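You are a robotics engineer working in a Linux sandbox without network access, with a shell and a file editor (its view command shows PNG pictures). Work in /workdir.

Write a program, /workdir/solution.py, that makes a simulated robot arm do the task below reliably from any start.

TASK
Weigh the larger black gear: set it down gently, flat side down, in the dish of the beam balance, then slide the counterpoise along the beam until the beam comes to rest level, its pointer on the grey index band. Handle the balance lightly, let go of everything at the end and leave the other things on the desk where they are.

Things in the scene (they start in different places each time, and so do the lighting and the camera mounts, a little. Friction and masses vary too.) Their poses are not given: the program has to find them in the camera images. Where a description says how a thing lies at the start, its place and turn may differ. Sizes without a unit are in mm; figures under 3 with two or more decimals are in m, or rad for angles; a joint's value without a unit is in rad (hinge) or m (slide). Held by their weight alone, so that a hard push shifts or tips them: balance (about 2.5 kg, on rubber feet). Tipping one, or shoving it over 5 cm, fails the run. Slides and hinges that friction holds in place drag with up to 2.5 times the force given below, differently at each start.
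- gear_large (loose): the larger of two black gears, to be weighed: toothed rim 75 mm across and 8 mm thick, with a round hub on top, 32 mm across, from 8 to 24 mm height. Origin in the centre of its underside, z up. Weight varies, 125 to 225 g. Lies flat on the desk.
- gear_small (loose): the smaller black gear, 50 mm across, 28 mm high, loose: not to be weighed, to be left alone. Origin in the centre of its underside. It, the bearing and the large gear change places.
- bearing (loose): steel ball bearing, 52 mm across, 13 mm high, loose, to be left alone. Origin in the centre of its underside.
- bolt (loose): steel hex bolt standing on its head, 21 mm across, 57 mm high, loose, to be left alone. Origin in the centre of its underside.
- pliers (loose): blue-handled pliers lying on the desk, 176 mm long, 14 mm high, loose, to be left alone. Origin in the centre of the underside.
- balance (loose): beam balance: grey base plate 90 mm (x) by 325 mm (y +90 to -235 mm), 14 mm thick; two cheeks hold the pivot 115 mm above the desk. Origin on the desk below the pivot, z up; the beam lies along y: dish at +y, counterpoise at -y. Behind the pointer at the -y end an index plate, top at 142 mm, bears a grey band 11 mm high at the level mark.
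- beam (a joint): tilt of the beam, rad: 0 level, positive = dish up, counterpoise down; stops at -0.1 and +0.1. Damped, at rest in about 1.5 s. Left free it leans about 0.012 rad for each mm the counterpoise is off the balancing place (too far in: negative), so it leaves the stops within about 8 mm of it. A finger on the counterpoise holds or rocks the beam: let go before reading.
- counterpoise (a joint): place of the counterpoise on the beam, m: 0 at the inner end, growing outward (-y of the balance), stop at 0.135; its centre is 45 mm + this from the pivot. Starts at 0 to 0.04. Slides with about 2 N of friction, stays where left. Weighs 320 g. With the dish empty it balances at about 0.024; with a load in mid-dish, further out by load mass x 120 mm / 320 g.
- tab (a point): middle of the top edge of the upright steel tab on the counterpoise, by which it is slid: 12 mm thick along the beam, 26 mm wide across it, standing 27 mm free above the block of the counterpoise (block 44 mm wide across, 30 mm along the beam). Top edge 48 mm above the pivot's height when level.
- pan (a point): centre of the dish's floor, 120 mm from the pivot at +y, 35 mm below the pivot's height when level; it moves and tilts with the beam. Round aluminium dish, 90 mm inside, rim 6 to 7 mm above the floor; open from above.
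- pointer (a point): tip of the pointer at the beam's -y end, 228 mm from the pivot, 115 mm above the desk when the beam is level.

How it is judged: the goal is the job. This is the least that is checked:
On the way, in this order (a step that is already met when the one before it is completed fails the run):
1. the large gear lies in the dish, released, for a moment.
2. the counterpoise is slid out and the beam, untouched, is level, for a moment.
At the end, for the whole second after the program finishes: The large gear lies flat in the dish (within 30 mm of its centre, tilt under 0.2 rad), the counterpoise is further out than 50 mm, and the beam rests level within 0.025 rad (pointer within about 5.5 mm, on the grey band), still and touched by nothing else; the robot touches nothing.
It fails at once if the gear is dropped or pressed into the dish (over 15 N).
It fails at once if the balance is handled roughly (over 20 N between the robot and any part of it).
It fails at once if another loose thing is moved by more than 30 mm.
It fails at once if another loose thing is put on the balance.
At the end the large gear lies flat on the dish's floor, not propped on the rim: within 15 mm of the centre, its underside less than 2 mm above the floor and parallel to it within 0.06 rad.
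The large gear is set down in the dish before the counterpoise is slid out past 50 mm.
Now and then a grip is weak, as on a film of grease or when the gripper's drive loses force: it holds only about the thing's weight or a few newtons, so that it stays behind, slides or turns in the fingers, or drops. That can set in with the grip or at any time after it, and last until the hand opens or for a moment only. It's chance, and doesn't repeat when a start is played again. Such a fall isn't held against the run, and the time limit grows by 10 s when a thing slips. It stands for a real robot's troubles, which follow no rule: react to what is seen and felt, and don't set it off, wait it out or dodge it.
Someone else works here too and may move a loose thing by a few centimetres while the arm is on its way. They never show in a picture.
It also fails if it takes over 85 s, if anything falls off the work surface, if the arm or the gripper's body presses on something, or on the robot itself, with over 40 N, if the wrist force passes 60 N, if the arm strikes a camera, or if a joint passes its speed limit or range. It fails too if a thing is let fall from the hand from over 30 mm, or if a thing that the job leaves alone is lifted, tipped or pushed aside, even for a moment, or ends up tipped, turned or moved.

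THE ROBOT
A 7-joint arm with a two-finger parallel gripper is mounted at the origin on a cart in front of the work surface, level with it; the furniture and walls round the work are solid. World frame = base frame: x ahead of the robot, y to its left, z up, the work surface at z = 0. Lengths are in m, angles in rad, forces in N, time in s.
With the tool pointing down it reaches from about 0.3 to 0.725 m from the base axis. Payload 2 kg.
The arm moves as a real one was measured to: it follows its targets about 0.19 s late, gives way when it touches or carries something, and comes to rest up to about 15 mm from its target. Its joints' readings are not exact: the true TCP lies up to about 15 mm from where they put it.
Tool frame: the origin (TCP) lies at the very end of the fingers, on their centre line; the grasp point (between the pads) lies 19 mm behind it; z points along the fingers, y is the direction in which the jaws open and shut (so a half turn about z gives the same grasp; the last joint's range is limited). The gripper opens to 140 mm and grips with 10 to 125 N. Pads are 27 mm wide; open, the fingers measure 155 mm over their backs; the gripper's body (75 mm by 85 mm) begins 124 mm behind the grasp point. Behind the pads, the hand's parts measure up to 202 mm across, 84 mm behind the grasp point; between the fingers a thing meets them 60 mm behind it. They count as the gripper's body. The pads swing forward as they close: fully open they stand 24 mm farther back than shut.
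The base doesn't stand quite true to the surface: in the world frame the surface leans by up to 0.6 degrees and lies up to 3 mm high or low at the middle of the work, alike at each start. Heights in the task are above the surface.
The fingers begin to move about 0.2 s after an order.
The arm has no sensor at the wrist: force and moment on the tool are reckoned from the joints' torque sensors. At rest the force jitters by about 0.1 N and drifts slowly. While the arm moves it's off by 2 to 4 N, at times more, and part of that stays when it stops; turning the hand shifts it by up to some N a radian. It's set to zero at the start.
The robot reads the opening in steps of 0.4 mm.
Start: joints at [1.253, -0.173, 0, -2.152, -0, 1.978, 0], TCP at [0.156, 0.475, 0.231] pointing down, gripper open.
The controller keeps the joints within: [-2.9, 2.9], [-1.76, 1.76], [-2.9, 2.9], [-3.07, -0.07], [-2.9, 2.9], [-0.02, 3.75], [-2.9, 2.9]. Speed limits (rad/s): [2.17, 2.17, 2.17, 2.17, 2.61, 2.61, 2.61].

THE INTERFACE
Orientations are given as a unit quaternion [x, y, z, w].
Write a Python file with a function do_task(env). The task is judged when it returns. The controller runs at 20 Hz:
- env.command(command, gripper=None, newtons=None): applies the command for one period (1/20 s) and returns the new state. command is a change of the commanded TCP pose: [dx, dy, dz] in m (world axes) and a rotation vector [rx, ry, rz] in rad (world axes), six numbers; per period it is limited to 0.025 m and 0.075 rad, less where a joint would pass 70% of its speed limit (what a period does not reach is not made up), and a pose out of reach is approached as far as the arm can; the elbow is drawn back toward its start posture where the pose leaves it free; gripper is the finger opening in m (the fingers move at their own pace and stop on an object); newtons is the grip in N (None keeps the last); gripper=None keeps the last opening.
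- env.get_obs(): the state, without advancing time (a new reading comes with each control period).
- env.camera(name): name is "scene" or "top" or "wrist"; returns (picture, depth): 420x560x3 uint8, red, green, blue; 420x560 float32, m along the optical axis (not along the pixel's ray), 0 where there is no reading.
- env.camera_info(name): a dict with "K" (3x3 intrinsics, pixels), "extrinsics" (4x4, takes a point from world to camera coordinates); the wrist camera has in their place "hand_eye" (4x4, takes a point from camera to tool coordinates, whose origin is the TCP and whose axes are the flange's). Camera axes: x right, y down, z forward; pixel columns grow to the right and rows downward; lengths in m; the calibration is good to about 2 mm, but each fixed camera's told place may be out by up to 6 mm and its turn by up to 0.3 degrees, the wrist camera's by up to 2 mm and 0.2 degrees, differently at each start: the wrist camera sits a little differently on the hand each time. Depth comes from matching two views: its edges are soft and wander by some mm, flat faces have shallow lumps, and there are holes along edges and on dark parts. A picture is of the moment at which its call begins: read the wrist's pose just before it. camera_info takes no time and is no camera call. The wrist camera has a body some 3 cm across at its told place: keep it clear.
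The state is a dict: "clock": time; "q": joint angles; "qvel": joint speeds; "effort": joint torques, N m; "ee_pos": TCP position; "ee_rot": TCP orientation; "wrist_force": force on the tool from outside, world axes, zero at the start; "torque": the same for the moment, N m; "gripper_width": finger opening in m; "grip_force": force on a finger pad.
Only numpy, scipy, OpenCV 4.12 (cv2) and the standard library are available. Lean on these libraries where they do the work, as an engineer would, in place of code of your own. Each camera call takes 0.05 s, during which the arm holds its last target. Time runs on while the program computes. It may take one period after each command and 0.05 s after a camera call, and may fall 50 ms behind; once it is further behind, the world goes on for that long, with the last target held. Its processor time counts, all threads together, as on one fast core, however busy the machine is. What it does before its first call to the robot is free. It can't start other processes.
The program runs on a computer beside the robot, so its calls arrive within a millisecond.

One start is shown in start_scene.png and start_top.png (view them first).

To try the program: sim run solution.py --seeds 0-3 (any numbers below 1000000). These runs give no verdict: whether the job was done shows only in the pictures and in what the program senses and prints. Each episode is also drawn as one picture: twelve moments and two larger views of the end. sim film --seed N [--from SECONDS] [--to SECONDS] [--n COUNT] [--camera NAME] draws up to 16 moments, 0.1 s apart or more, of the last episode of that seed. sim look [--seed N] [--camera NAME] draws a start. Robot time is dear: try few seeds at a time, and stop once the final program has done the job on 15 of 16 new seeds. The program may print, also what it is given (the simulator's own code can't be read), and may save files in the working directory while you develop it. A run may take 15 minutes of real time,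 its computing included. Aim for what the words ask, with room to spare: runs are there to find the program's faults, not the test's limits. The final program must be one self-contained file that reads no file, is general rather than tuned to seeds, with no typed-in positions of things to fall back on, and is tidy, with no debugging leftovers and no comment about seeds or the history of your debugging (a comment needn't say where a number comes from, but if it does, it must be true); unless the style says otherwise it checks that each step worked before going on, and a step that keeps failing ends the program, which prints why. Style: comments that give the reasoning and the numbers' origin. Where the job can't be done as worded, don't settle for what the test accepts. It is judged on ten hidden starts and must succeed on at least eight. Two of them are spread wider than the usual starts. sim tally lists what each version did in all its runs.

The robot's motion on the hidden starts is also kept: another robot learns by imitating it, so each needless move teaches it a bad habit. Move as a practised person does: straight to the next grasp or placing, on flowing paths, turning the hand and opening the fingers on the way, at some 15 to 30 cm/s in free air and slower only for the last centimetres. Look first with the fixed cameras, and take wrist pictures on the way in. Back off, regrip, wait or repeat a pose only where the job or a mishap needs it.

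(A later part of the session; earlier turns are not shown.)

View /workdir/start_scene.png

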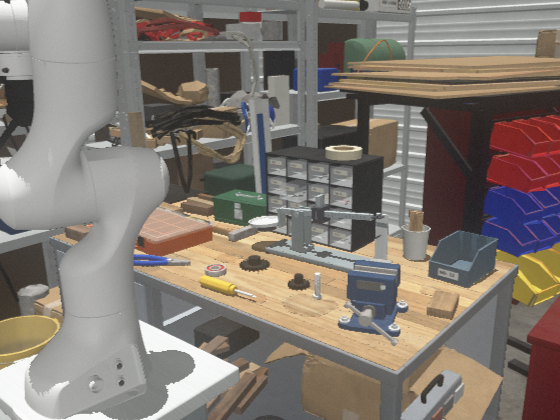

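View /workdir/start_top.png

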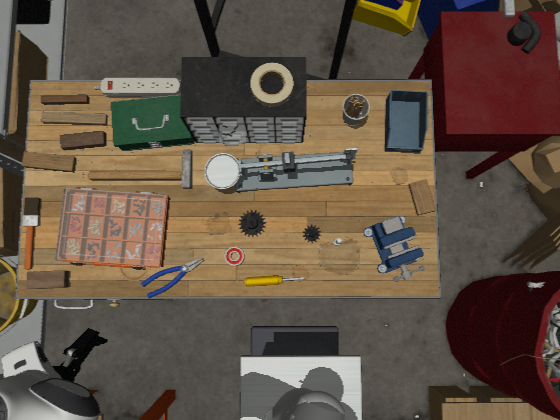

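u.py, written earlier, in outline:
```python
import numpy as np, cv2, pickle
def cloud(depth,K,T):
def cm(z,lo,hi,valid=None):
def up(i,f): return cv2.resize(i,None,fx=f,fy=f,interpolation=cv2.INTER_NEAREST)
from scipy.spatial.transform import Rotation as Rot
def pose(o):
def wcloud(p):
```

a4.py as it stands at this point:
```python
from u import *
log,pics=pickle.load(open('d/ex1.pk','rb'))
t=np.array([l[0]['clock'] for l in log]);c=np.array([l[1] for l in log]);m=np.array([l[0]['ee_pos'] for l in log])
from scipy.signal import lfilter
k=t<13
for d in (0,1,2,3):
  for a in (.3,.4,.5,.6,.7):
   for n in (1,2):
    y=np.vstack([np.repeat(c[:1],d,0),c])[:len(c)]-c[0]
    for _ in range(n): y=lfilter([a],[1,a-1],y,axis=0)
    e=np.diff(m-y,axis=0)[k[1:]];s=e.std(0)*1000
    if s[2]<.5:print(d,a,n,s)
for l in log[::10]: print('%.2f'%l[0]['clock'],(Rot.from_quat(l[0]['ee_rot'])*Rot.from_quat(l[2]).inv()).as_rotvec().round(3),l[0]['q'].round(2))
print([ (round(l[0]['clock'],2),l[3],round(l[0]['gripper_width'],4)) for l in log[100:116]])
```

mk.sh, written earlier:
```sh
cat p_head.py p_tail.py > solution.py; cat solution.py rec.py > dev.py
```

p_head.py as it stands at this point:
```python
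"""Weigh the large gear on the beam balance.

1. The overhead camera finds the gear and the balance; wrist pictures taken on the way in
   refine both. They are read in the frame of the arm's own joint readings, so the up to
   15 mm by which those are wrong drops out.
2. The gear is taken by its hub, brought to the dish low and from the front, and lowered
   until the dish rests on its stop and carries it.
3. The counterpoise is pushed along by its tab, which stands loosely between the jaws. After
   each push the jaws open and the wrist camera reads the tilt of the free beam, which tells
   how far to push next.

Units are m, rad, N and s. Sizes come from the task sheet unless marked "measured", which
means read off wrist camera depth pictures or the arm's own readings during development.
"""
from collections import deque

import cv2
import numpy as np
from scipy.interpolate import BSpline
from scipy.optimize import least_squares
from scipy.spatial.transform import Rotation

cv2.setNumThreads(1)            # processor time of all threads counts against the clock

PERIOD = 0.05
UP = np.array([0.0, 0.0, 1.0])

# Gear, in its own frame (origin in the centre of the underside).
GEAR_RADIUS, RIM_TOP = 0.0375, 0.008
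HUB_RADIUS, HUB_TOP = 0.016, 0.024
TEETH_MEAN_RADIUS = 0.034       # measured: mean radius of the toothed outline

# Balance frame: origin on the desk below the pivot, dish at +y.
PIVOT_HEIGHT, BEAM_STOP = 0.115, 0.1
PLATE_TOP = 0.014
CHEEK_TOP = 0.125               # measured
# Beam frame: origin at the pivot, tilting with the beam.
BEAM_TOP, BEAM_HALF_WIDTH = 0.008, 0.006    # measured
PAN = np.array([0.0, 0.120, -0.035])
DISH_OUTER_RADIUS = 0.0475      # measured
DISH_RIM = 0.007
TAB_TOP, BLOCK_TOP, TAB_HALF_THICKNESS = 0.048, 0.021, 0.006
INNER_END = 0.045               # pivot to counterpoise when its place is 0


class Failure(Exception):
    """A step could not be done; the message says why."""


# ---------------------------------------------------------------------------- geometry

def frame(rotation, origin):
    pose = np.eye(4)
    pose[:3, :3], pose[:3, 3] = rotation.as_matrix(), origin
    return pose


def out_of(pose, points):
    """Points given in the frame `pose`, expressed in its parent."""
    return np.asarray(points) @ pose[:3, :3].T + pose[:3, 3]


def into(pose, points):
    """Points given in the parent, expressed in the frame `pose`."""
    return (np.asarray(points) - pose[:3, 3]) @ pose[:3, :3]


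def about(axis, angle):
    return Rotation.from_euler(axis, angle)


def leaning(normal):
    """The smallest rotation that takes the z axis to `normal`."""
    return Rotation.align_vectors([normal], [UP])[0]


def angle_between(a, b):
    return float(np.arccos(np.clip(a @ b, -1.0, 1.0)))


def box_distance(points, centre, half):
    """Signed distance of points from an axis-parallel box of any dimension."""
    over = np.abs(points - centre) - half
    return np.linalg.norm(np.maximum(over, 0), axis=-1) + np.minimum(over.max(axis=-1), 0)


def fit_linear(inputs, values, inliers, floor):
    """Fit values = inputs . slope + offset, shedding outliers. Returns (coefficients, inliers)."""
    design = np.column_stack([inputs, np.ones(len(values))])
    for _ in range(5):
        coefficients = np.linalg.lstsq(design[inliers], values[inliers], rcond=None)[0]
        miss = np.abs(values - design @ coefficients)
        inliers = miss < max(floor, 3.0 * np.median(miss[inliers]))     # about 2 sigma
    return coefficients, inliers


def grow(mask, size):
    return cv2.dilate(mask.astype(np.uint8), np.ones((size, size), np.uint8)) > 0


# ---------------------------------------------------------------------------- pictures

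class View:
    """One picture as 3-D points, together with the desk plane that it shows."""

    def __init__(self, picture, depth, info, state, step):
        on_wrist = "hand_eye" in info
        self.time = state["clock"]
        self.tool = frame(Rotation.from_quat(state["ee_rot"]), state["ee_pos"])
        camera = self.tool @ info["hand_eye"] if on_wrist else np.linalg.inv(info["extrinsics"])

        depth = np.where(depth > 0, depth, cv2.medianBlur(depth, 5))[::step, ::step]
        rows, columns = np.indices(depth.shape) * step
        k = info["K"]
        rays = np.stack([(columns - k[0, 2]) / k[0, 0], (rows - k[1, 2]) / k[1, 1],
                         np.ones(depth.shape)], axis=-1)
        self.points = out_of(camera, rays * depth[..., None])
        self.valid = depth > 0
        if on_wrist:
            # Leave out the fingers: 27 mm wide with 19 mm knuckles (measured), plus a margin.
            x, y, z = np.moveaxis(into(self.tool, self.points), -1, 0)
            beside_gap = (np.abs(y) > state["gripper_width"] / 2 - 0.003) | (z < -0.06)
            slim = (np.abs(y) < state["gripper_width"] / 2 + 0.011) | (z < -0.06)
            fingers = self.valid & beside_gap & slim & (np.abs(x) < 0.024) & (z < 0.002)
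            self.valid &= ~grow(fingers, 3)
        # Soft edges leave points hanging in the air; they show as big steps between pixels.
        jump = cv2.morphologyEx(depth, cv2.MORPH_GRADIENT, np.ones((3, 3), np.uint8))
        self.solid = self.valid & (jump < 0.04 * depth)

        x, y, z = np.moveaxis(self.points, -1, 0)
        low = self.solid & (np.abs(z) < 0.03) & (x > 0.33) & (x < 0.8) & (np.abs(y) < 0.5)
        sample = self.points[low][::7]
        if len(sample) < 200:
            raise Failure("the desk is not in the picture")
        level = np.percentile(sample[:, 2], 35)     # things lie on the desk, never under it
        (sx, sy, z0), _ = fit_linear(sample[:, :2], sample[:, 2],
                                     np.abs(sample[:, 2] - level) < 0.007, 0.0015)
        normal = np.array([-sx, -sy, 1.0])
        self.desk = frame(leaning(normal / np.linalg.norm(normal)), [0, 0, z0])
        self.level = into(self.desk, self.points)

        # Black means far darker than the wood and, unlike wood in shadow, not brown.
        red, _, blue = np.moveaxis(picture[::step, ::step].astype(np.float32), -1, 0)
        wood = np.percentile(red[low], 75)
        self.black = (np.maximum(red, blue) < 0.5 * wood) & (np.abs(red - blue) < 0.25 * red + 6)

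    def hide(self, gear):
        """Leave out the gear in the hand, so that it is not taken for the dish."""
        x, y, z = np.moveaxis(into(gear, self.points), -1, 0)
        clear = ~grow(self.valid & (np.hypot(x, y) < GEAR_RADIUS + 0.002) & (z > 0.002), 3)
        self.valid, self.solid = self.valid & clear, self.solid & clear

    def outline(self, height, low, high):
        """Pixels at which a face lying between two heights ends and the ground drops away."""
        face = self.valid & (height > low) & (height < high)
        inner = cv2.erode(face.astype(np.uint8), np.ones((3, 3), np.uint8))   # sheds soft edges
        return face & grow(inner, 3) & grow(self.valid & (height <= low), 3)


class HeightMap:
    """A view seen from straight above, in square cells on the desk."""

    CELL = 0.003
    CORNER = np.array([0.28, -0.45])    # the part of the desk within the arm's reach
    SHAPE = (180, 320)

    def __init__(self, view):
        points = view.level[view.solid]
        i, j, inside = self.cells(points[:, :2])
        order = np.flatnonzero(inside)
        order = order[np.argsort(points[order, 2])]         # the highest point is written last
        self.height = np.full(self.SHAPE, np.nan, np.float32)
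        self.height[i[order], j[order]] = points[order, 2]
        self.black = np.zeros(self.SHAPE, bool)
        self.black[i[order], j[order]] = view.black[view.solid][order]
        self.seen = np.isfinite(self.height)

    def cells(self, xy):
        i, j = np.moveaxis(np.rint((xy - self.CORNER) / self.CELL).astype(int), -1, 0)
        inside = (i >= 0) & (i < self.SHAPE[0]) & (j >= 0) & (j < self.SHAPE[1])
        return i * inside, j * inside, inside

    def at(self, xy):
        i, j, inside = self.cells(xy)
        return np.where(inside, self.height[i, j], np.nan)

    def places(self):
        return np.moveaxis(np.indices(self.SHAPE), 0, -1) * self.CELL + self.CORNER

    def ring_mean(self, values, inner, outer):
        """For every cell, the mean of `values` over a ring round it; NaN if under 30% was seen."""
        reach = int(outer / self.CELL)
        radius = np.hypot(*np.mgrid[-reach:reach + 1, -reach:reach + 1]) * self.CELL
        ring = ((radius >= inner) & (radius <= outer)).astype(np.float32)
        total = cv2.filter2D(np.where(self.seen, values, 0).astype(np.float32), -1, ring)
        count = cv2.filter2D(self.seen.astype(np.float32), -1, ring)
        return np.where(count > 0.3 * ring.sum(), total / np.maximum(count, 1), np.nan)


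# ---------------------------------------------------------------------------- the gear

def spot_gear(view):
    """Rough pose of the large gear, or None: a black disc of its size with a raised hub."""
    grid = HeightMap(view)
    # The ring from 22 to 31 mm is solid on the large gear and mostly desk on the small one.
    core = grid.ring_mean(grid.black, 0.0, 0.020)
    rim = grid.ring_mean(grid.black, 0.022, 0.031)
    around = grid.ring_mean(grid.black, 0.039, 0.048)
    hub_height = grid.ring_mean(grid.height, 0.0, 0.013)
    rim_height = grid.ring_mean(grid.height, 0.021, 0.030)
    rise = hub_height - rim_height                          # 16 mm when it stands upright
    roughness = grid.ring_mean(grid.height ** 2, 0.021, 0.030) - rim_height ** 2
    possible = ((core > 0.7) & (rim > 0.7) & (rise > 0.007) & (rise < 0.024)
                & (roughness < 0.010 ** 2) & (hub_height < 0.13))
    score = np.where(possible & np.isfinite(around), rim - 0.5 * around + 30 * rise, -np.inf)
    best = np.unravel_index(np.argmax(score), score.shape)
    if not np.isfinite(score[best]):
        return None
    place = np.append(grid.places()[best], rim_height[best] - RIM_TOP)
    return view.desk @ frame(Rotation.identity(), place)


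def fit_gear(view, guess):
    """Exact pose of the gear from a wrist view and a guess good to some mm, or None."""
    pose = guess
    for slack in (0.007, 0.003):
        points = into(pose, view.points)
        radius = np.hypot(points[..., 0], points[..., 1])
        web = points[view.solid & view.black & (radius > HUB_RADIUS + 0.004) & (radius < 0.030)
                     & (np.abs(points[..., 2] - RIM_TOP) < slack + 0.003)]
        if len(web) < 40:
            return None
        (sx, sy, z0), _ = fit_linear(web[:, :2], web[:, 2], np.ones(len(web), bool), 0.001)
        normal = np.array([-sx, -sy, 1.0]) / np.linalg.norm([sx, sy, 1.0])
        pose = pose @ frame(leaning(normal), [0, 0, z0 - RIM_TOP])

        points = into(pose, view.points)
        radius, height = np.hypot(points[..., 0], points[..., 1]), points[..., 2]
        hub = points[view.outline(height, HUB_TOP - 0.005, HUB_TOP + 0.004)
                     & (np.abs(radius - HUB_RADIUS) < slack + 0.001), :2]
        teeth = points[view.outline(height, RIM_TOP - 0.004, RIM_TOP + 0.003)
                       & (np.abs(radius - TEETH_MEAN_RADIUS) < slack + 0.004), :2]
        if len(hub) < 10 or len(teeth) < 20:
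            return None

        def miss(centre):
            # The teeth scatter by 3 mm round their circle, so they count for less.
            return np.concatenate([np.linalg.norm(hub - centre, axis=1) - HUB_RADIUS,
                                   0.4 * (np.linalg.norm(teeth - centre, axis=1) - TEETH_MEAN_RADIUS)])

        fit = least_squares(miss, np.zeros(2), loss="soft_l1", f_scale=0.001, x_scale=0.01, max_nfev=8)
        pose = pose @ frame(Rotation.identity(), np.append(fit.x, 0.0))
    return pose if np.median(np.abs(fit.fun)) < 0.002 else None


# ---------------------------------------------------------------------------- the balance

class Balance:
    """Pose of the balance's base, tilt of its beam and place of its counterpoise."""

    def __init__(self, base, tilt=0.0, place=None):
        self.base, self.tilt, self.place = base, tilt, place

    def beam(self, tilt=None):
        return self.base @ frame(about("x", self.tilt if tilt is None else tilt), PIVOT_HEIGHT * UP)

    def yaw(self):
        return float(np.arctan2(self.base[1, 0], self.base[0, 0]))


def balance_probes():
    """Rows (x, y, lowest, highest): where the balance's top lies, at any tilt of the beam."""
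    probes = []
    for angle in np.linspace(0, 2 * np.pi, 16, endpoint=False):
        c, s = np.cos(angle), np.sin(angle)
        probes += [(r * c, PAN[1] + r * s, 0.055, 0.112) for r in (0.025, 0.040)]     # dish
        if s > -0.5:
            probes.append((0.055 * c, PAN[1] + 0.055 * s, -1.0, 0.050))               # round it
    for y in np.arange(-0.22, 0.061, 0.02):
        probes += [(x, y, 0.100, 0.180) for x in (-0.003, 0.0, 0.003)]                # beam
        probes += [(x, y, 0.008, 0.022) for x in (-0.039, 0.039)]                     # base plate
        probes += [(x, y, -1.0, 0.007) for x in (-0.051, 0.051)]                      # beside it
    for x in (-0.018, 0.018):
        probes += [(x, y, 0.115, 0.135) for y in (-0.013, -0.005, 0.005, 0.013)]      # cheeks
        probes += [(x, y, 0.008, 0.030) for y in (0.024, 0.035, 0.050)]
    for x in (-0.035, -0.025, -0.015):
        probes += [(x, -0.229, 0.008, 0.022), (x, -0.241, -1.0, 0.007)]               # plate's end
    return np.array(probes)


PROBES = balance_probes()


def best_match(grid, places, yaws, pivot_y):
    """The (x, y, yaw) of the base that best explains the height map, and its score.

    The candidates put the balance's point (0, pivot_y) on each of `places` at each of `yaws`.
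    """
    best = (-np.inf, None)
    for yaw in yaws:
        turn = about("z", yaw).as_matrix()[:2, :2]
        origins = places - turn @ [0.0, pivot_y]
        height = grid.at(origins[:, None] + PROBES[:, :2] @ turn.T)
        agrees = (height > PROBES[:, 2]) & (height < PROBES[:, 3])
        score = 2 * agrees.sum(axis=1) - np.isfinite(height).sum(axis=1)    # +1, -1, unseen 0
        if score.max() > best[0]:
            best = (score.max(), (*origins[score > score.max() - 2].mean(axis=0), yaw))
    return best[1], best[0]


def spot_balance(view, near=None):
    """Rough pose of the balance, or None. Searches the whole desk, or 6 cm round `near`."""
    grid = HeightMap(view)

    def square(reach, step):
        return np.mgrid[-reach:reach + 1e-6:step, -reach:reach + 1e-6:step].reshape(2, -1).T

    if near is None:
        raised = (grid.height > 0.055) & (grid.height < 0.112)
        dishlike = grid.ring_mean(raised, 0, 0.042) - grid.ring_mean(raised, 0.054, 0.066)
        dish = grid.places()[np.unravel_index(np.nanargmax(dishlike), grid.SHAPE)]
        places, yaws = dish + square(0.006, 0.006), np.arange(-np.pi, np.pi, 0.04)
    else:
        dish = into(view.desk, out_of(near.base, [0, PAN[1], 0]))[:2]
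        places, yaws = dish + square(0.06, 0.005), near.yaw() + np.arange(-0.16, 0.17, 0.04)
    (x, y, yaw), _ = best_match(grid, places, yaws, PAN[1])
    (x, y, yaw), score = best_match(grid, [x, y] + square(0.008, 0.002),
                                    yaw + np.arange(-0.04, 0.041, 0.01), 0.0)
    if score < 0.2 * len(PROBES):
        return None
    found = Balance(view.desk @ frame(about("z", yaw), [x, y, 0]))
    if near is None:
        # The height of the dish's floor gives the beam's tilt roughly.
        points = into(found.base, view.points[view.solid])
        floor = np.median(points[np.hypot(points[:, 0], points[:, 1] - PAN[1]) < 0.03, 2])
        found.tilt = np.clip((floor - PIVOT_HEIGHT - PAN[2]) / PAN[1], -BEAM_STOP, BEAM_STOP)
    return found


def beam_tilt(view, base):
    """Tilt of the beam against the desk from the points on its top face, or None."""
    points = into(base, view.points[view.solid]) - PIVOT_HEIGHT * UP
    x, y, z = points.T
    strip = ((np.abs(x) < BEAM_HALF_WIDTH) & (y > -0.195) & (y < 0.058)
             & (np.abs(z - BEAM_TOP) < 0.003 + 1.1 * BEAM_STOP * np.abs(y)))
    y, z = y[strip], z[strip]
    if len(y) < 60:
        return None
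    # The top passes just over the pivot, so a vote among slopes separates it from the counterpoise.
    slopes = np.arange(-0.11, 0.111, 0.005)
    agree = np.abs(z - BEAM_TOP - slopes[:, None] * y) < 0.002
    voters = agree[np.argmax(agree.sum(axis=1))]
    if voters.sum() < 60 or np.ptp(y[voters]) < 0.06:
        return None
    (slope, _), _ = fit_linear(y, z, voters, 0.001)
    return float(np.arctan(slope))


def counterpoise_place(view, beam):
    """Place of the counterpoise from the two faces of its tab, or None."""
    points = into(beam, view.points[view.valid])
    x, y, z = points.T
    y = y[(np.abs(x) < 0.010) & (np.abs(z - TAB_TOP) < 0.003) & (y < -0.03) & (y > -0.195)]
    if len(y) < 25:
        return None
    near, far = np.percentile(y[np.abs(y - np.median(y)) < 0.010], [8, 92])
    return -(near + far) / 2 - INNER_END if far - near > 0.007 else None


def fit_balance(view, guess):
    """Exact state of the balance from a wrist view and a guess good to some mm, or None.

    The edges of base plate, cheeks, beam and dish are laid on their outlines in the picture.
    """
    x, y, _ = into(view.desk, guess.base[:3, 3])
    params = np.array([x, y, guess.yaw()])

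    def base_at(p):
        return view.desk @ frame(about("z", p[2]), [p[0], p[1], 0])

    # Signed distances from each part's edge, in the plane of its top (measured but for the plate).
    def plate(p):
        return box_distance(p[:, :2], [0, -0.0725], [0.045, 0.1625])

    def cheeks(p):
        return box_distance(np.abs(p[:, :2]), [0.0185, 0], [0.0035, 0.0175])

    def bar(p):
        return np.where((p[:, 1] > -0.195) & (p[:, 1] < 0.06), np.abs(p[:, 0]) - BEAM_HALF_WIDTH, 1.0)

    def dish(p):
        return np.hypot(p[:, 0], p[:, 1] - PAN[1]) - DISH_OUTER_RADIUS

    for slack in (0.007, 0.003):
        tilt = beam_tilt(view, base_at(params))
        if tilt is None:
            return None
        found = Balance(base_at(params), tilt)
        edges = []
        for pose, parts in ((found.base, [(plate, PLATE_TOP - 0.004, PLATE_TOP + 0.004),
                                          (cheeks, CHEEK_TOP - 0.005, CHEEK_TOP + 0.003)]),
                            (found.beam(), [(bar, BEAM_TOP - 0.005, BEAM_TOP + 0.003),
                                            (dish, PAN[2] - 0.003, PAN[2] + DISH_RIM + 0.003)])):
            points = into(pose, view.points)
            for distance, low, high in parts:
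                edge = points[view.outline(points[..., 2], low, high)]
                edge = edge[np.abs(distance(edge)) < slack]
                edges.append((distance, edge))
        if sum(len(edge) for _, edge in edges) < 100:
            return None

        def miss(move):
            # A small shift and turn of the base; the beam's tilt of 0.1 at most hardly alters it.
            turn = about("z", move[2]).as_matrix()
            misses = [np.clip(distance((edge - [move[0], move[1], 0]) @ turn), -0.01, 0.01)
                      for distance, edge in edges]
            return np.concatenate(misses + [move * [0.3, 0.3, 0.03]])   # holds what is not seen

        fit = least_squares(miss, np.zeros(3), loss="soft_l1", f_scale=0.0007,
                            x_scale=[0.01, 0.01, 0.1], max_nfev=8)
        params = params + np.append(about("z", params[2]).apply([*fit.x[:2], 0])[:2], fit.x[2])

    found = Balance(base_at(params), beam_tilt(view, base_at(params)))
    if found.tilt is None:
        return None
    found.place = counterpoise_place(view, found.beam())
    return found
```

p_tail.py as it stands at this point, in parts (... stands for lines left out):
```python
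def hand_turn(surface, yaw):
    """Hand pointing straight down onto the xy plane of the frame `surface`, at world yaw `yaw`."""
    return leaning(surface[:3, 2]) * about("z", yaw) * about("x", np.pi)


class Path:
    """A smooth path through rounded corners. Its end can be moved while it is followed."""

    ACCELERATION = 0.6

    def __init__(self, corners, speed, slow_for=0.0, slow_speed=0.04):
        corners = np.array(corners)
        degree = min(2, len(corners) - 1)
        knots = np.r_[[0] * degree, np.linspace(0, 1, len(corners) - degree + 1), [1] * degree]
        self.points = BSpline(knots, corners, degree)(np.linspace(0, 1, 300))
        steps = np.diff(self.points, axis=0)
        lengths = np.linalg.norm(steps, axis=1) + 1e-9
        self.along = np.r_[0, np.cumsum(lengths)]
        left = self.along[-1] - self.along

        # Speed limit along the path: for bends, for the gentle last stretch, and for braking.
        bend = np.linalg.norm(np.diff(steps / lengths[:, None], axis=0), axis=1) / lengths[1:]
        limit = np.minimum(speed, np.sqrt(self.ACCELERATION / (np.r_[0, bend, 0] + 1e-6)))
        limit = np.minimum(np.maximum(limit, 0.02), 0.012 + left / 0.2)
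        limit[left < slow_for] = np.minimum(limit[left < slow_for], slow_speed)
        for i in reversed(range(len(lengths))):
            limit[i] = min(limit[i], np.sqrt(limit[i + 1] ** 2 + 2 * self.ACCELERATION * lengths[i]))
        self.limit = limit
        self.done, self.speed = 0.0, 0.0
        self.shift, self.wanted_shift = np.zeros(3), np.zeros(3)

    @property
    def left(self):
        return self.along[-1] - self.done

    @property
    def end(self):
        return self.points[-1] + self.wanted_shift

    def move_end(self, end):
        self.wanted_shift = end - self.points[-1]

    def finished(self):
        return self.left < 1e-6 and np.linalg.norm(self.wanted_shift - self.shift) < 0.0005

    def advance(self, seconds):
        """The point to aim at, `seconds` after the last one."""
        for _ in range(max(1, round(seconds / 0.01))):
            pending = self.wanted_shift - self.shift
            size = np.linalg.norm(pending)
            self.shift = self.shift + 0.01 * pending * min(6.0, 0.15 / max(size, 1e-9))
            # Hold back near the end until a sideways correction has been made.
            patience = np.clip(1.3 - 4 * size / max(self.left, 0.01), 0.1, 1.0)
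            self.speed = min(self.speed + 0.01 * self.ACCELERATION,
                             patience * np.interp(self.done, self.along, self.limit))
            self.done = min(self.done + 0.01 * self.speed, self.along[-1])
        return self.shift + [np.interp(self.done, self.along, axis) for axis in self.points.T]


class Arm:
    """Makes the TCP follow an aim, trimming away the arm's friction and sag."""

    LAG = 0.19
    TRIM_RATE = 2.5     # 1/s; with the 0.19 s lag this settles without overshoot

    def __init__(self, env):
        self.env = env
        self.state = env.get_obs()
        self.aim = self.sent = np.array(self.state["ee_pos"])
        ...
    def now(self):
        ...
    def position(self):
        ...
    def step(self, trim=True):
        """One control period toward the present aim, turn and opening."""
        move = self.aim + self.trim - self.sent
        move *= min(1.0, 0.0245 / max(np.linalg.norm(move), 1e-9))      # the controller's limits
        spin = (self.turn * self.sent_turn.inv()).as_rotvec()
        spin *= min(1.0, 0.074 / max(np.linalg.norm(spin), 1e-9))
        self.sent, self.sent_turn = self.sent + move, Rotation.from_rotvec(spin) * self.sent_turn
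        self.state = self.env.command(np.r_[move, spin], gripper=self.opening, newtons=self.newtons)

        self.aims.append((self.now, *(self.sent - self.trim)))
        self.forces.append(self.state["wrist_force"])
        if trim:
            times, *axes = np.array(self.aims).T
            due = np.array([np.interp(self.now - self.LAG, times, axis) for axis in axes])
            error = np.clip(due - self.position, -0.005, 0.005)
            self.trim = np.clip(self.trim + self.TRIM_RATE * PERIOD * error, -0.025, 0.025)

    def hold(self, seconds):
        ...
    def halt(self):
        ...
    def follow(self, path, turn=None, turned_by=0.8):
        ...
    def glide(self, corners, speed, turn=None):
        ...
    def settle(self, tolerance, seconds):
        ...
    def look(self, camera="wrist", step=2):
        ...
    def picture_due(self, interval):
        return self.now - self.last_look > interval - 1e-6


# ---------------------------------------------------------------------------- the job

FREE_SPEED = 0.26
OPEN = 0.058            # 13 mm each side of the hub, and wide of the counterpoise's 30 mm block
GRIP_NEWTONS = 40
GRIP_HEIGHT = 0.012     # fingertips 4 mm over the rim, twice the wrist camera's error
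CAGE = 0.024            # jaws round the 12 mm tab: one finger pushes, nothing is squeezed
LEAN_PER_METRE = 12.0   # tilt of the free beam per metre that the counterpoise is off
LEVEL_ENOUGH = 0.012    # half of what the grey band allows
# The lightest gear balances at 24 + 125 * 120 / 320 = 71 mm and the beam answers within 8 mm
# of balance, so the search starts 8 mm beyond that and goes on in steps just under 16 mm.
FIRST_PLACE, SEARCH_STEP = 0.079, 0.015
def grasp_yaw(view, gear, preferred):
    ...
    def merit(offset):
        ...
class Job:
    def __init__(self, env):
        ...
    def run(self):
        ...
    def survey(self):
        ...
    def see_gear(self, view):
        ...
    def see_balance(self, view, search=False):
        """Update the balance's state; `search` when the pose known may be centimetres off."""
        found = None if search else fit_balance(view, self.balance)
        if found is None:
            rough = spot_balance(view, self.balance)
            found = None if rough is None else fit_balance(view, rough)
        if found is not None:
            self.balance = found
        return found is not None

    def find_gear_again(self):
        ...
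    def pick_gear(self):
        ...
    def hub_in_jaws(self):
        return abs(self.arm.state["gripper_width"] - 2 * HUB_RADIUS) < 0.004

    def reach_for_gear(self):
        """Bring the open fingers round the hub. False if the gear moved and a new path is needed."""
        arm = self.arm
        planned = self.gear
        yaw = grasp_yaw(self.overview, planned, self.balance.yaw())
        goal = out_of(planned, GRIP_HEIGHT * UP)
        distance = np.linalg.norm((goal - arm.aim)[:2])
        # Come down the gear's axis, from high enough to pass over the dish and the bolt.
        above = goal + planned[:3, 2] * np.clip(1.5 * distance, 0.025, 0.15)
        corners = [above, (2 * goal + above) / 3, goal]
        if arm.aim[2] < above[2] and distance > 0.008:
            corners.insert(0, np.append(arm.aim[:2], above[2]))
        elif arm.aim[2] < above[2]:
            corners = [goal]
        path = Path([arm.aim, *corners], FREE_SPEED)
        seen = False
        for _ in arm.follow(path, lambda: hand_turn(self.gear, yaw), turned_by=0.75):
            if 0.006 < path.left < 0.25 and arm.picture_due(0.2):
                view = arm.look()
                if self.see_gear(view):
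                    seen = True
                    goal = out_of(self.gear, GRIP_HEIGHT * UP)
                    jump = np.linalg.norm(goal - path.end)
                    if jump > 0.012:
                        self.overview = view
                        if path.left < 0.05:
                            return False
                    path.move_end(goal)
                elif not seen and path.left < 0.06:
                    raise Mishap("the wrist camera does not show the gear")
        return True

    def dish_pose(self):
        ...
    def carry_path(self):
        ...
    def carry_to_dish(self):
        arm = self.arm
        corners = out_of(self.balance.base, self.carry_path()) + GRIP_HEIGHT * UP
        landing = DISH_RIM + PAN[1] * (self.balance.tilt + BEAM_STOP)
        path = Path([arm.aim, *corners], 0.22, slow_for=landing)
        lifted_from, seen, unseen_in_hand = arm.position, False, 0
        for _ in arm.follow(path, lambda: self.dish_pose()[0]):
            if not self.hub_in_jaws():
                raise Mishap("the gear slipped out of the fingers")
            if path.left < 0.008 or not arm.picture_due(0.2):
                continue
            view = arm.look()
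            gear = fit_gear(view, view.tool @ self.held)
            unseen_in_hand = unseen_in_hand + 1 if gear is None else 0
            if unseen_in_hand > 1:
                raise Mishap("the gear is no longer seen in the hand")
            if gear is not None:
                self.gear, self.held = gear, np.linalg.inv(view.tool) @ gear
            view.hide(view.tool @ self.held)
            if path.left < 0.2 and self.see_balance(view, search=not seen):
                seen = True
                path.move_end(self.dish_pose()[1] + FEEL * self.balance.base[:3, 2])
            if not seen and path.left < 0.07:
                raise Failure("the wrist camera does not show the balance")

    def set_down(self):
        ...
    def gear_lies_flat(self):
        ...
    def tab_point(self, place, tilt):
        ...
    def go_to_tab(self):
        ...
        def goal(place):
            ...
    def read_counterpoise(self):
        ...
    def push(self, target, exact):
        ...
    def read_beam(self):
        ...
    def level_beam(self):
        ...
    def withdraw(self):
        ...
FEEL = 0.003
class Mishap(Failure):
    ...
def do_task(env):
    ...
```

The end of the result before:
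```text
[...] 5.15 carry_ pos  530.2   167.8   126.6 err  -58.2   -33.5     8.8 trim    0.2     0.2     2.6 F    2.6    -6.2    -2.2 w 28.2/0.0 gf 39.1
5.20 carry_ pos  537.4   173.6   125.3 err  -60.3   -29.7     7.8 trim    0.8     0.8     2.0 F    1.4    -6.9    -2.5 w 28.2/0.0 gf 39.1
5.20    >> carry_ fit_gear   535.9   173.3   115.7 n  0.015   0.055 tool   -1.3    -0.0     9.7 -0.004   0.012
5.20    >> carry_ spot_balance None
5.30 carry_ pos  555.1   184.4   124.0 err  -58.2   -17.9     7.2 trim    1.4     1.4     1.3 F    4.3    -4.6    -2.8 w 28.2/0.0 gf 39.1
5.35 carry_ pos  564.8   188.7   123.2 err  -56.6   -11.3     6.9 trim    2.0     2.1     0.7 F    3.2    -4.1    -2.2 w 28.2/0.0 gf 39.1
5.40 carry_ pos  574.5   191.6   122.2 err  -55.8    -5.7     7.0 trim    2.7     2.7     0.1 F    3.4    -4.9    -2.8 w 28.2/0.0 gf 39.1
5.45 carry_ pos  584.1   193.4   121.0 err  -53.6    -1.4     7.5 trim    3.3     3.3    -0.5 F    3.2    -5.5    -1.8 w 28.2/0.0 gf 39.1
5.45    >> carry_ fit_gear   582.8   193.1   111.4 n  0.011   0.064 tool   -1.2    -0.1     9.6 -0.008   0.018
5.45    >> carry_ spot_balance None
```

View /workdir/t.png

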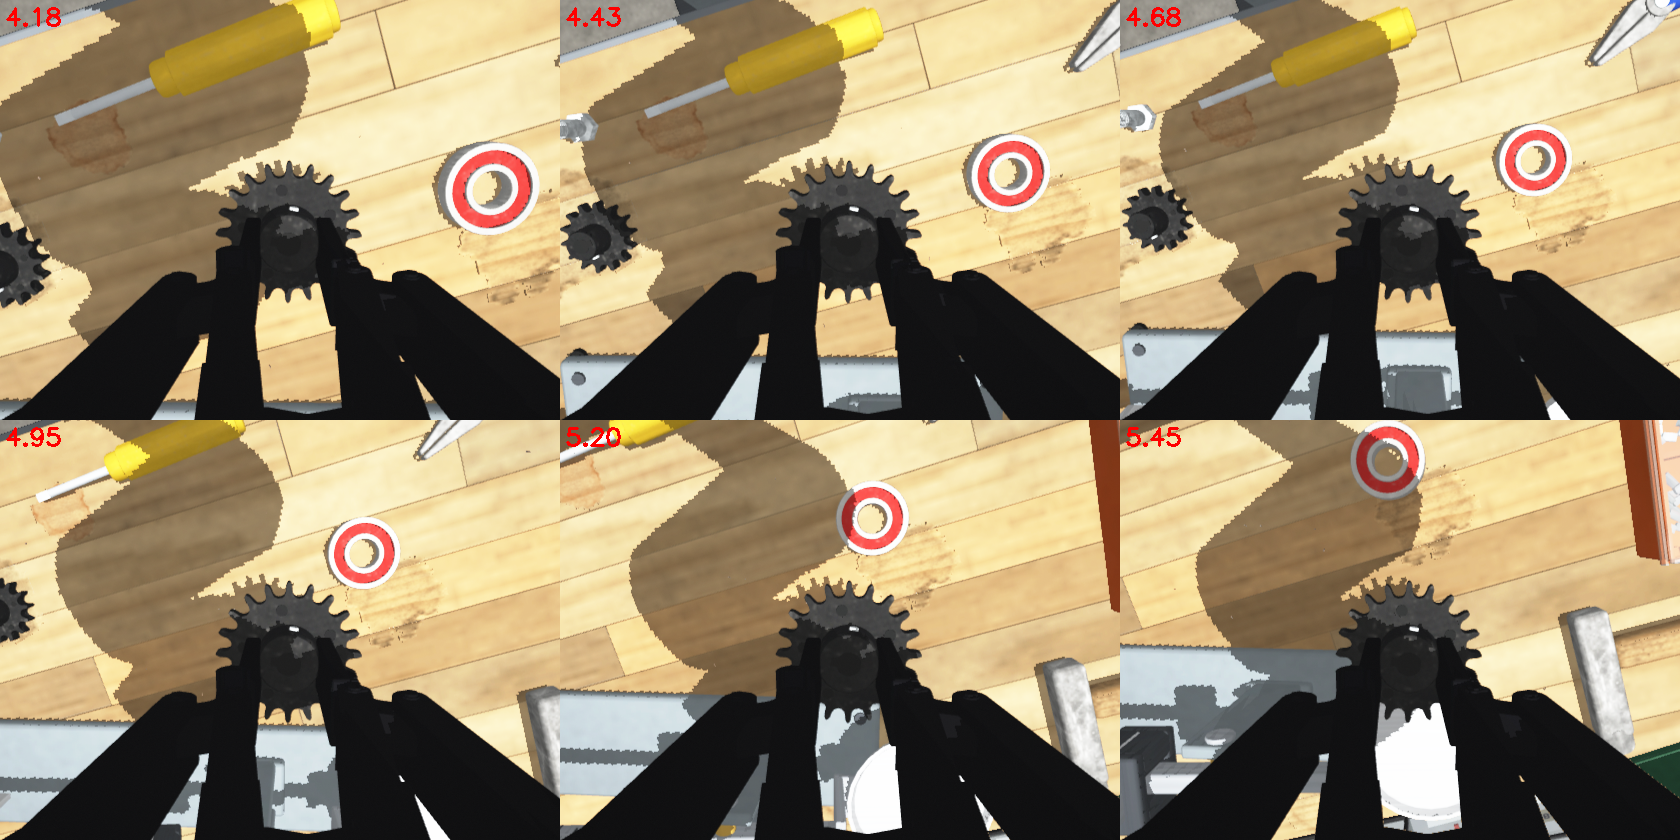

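```bash
cd /workdir; python3 - <<'E'
s=open('p_head.py').read()
a=s.index('def balance_probes'); b=s.index('def beam_tilt')
s=s[:a]+'''def balance_probes():
    """Rows (x, y, lowest, highest): where the balance's top lies, at any tilt of the beam."""
    on_plate, on_desk = (0.008, 0.022), (-1.0, 0.007)
    probes = []
    for angle in np.linspace(0, 2 * np.pi, 20, endpoint=False):
        c, s = np.cos(angle), np.sin(angle)
        probes += [(r * c, PAN[1] + r * s, 0.055, 0.112) for r in (0.025, 0.040)]     # dish
        if s > -0.5:
            probes.append((0.055 * c, PAN[1] + 0.055 * s, -1.0, 0.050))               # round it
    for y in np.arange(-0.22, 0.061, 0.02):
        probes += [(x, y, 0.100, 0.180) for x in (-0.003, 0.003)]                     # beam
        probes += [(x, y, *on_plate) for x in (-0.040, -0.030, 0.039)]
        probes += [(x, y, *on_desk) for x in (-0.051, 0.051)]
    for x in (-0.018, 0.018):
        probes += [(x, y, 0.115, 0.135) for y in (-0.013, -0.005, 0.005, 0.013)]      # cheeks
        probes += [(x, y, 0.008, 0.030) for y in (0.024, 0.035, 0.050)]
    for x in (-0.041, -0.035, -0.029, -0.023):                                        # plate's ends
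        probes += [(x, y, *on_plate) for y in (-0.230, -0.225)] + [(x, y, *on_desk) for y in (-0.241, -0.247)]
    return np.array(probes)


PROBES = balance_probes()


def best_match(grid, dishes, yaws):
    """Of the given places of the dish and yaws, the pair that best explains the height map.

    Returns (place, yaw, score); a probe that agrees scores 1, one that does not -1, one unseen 0.
    """
    best = (None, None, -np.inf)
    for yaw in yaws:
        offsets = (PROBES[:, :2] - PAN[:2]) @ about("z", yaw).as_matrix()[:2, :2].T
        height = grid.at(dishes[:, None] + offsets)
        agrees = (height > PROBES[:, 2]) & (height < PROBES[:, 3])
        score = 2 * agrees.sum(axis=1) - np.isfinite(height).sum(axis=1)
        if score.max() > best[2]:
            best = (dishes[np.argmax(score)], yaw, score.max())
    return best


def spot_balance(view, near=None):
    """Rough state of the balance, or None. Searches the whole desk, or 5 cm round `near`."""
    grid = HeightMap(view)

    def square(reach, step):
        """Offsets on a grid, nearest first, so that a tie goes to the smallest."""
        offsets = np.mgrid[-reach:reach + 1e-6:step, -reach:reach + 1e-6:step].reshape(2, -1).T
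        return offsets[np.argsort(np.linalg.norm(offsets, axis=1))]

    if near is None:
        raised = (grid.height > 0.055) & (grid.height < 0.112)
        dishlike = grid.ring_mean(raised, 0, 0.042) - grid.ring_mean(raised, 0.054, 0.066)
        dish = grid.places()[np.unravel_index(np.nanargmax(dishlike), grid.SHAPE)]
        dish, yaw, _ = best_match(grid, dish + square(0.006, 0.006), np.arange(-np.pi, np.pi, 0.04))
    else:
        dish = into(view.desk, out_of(near.base, [0, PAN[1], 0]))[:2]
        dish, yaw, _ = best_match(grid, dish + square(0.054, 0.006),
                                  near.yaw() + np.array([0, -0.05, 0.05, -0.1, 0.1]))
    dish, yaw, score = best_match(grid, dish + square(0.006, 0.002),
                                  yaw + np.array([0, -0.012, 0.012, -0.025, 0.025]))
    if score < (80 if near is None else 15):    # the fingers hide most of it from the wrist camera
        return None
    base = view.desk @ frame(about("z", yaw), np.append(dish, 0) - about("z", yaw).apply([0, PAN[1], 0]))
    tilt = near.tilt if near is not None else dish_tilt(view, base)
    return None if tilt is None else Balance(base, tilt)


def dish_tilt(view, base):
    """Rough tilt of the beam from the height of the empty dish's floor, or None."""
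    x, y, z = into(base, view.points[view.solid]).T
    floor = (np.hypot(x, y - PAN[1]) < 0.038) & (z > 0.055) & (z < 0.105)
    if floor.sum() < 50:
        return None
    tilt = np.median((z[floor] - PIVOT_HEIGHT - PAN[2]) / y[floor])
    return float(np.clip(tilt, -BEAM_STOP, BEAM_STOP))


'''+s[b:]
s=s.replace('''        tilt = beam_tilt(view, base_at(params))
        if tilt is None:
            return None
        found = Balance(base_at(params), tilt)
''','''        tilt = beam_tilt(view, base_at(params))
        found = Balance(base_at(params), guess.tilt if tilt is None else tilt)
''')
s=s.replace('''        if sum(len(edge) for _, edge in edges) < 100:''','''        if sum(len(edge) for _, edge in edges) < 60:''')
a=s.index('    found = Balance(base_at(params), beam_tilt(')
s=s[:a]+'''    # Straight edges alone leave the place along the beam open: ask for 8 points' worth on it.
    if np.linalg.inv(fit.jac.T @ fit.jac).diagonal()[:2].max() > 1 / 8:
        return None
    found.base, tilt = base_at(params), beam_tilt(view, base_at(params))
    if tilt is not None:
        found.tilt = tilt
        found.place = counterpoise_place(view, found.beam())
    return found
'''
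open('p_head.py','w').write(s)
E
cat > a5.py <<'E'
from u import *
import p_head as S, time,sys
log,pics,ev=pickle.load(open('d/r%s.pk'%sys.argv[1],'rb'))
B=None
G={e[0]:e[3] for e in ev if e[2]=='fit_gear' and e[1].startswith('carry')}
for p in pics:
    t=p['obs']['clock']
    if t>float(sys.argv[2]):break
    v=S.View(p['im'],p['d'],p['info'],p['obs'],1 if p['n']=='top' else 2)
    if G.get(t) is not None: v.hide(G[t])
    t0=time.time();b=S.spot_balance(v,B);t1=time.time()
    if B is None:B=b
    fb=S.fit_balance(v,b) if b and p['n']=='wrist' else None
    d=lambda b:S.out_of(b.base,[0,.12,0])
    print('%.2f'%t,round((t1-t0)*1e3),round((time.time()-t1)*1e3),b and (d(b),round(b.yaw(),3)),fb and (d(fb),round(fb.yaw(),4),round(fb.tilt,4),fb.place))
E
OPENBLAS_NUM_THREADS=1 python3 a5.py 2 9
cat > a4.py <<'E'
from u import *
log,pics=pickle.load(open('d/ex1.pk','rb'))
A=[(np.array([l[0]['clock'] for l in log]),np.array([l[1] for l in log]),np.array([l[0]['ee_pos'] for l in log]))]
log,_,_=pickle.load(open('d/r2.pk','rb'))
tr=np.array([l['trim'] for l in log]);tr=np.vstack([tr[:1]*0,tr[:-1]])
A.append((np.array([l['o']['clock'] for l in log]),np.array([l['aim'] for l in log])+tr,np.array([l['o']['ee_pos'] for l in log])))
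for t,c,m in A:
  for ax in range(3):
    best=[]
    for lag in np.arange(.1,.3,.01):
        e=m[:,ax]-np.interp(t-lag,t,c[:,ax]);best.append((e[t<13].std(),lag))
    print(ax,min(best))
E
python3 a4.py
```

```text
0.00 61 0 (array([0.652 , 0.191 , 0.0049]), -0.29) None
1.68 17 0 None None
1.93 17 0 None None
2.18 18 5 (array([0.6499, 0.185 , 0.0104]), -0.29) None
2.43 16 20 (array([0.6539, 0.177 , 0.0098]), -0.29) None
2.68 16 14 (array([0.6619, 0.187 , 0.0094]), -0.315) None
2.93 17 15 (array([0.6579, 0.201 , 0.0091]), -0.29) None
3.68 15 0 None None
3.93 16 0 None None
4.18 16 0 None None
4.43 15 16 (array([0.6579, 0.193 , 0.0094]), -0.29) (array([0.6569, 0.1954, 0.0094]), -0.2731, -0.1, None)
4.68 15 15 (array([0.6619, 0.193 , 0.0097]), -0.302) (array([0.6573, 0.1956, 0.0096]), -0.2723, -0.1, None)
4.95 16 15 (array([0.6599, 0.219 , 0.0095]), -0.278) None
5.20 16 20 (array([0.6559, 0.191 , 0.0094]), -0.265) (array([0.6581, 0.1909, 0.0095]), -0.2744, -0.1, None)
5.45 16 18 (array([0.6599, 0.189 , 0.0093]), -0.29) None
0 (np.float64(0.004535007053424166), np.float64(0.20999999999999996))
1 (np.float64(0.002747114405771785), np.float64(0.20999999999999996))
2 (np.float64(0.0019973718993919593), np.float64(0.22999999999999995))
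0 (np.float64(0.0062111992558815735), np.float64(0.21999999999999995))
1 (np.float64(0.0031196194185646774), np.float64(0.20999999999999996))
2 (np.float64(0.0020874678588309963), np.float64(0.24999999999999992))
```

```bash
cd /workdir; python3 - <<'E'
s=open('p_head.py').read()
s=s.replace('''    # Straight edges alone leave the place along the beam open: ask for 8 points' worth on it.
    if np.linalg.inv(fit.jac.T @ fit.jac).diagonal()[:2].max() > 1 / 8:
        return None
''','''    # The long edges alone leave the place along the beam open: that takes 6 points' worth.
    found.pinned = np.linalg.inv(fit.jac.T @ fit.jac).diagonal()[:2].max() < 1 / 6
''')
s=s.replace('''    def __init__(self, base, tilt=0.0, place=None):
        self.base, self.tilt, self.place = base, tilt, place
''','''    def __init__(self, base, tilt):
        self.base, self.tilt = base, tilt
        self.place = None       # None where the picture does not show the tab
        self.pinned = False     # whether the picture fixed the base in every direction
''')
s=s.replace("move * [0.3, 0.3, 0.03]","move * [1.0, 1.0, 0.1]")
open('p_head.py','w').write(s)
s=open('p_tail.py').read()
s=s.replace('''            found = None if rough is None else fit_balance(view, rough)
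''','''            found = None if rough is None else fit_balance(view, rough)
            if found is not None and not found.pinned:
                found = None
''')
s=s.replace('''    LAG = 0.19
''','''    LAG = (0.21, 0.21, 0.235)   # measured along x, y and z, from order to reading
''').replace("with the 0.19 s lag","with that lag")
s=s.replace('''            due = np.array([np.interp(self.now - self.LAG, times, axis) for axis in axes])
            error = np.clip(due - self.position, -0.005, 0.005)
''','''            due = np.array([np.interp(self.now - lag, times, axis) for lag, axis in zip(self.LAG, axes)])
            # On an axis that moves fast the error is mostly lag, which must not be trimmed away.
            speed = (self.aim - due) / self.LAG
            error = np.clip(due - self.position, -0.005, 0.005) / (1 + (speed / 0.07) ** 2)
''')
s=s.replace("GRIP_NEWTONS = 40","GRIP_NEWTONS = 30")
s=s.replace('''        return abs(self.arm.state["gripper_width"] - 2 * HUB_RADIUS) < 0.004''','''        # The fingers bend under the grip, so the reading is up to 4 mm short (measured).
        return -0.007 < self.arm.state["gripper_width"] - 2 * HUB_RADIUS < 0.003''')
s=s.replace("if path.left < 0.2 and self.see_balance(view, search=not seen):","if path.done > 0.06 and self.see_balance(view, search=not seen):".replace("path.done > 0.06","view.tool[2, 3] > 0.07"))
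s=s.replace("if 0.006 < path.left < 0.25 and","if 0.006 < path.left < 0.19 and")
open('p_tail.py','w').write(s)
E
sh mk.sh;  OPENBLAS_NUM_THREADS=1 python3 a5.py 2 9; sim run dev.py --seeds 0
```

```text
0.00 73 0 (array([0.652 , 0.191 , 0.0049]), -0.29) None
1.68 21 0 None None
1.93 21 0 None None
2.18 21 6 (array([0.6499, 0.185 , 0.0104]), -0.29) None
2.43 22 31 (array([0.6539, 0.177 , 0.0098]), -0.29) (array([0.6569, 0.1912, 0.0097]), -0.2793, -0.1, None)
2.68 21 23 (array([0.6619, 0.187 , 0.0094]), -0.315) (array([0.6552, 0.1893, 0.0093]), -0.2741, -0.1, None)
2.93 22 22 (array([0.6579, 0.201 , 0.0091]), -0.29) (array([0.658 , 0.2009, 0.0091]), -0.2754, -0.1, None)
3.68 22 0 None None
3.93 21 0 None None
4.18 21 0 None None
4.43 21 22 (array([0.6579, 0.193 , 0.0094]), -0.29) (array([0.6569, 0.1954, 0.0094]), -0.2731, -0.1, None)
4.68 21 22 (array([0.6619, 0.193 , 0.0097]), -0.302) (array([0.6573, 0.1956, 0.0096]), -0.2723, -0.1, None)
4.95 23 24 (array([0.6599, 0.219 , 0.0095]), -0.278) (array([0.6653, 0.2164, 0.0096]), -0.2776, -0.1, None)
5.20 21 25 (array([0.6559, 0.191 , 0.0094]), -0.265) (array([0.6581, 0.1909, 0.0095]), -0.2745, -0.1, None)
5.45 21 30 (array([0.6599, 0.189 , 0.0093]), -0.29) (array([0.6583, 0.1908, 0.0093]), -0.2727, -0.0967, None)
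seed 0: stopped at 44.66 s: the program stopped with an error, or used up its computing time (44.66 s, 1.81 s of it while the program computed)
  peaks (forces smoothed over 0.04 s; joint_speed as a share of its limit): {'wrist_N': 6.31, 'joint_speed': 0.44}
  printed:
    Traceback (most recent call last):
      File "/workdir/dev.py", line 1028, in do_task
        k=len(os.listdir('/workdir/d')); pickle.dump((log,pics,ev),open('/workdir/d/r%d.pk'%k,'wb')); print('log',k)
                                         ~~~~~~~~~~~^^^^^^^^^^^^^^^^^^^^^^^^^^^^^^^^^^^^^^^^^^^^^^^^
    OSError: [Errno 27] File too large
    13.6 s: counterpoise at 72.2 mm (aimed 79.0), beam at -0.100 rad
    16.8 s: counterpoise at 82.4 mm (aimed 87.2), beam at -0.100 rad
    20.1 s: counterpoise at 94.5 mm (aimed 97.4), beam at -0.038 rad
    26.1 s: counterpoise at 96.0 mm (aimed 97.6), beam at -0.019 rad
    32.2 s: counterpoise at 96.1 mm (aimed 97.6), beam at -0.019 rad
    36.7 s: counterpoise at 96.1 mm (aimed 97.7), beam at -0.019 rad
    40.9 s: counterpoise at 95.9 mm (aimed 97.7), beam at -0.019 rad
    44.7 s: counterpoise at 95.8 mm (aimed 97.5), beam at -0.019 rad
    Stopped: the beam is still not level after eight pushes
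seed 0 drawn, picture: /workdir/pics/film_4_0.png
1 run
```

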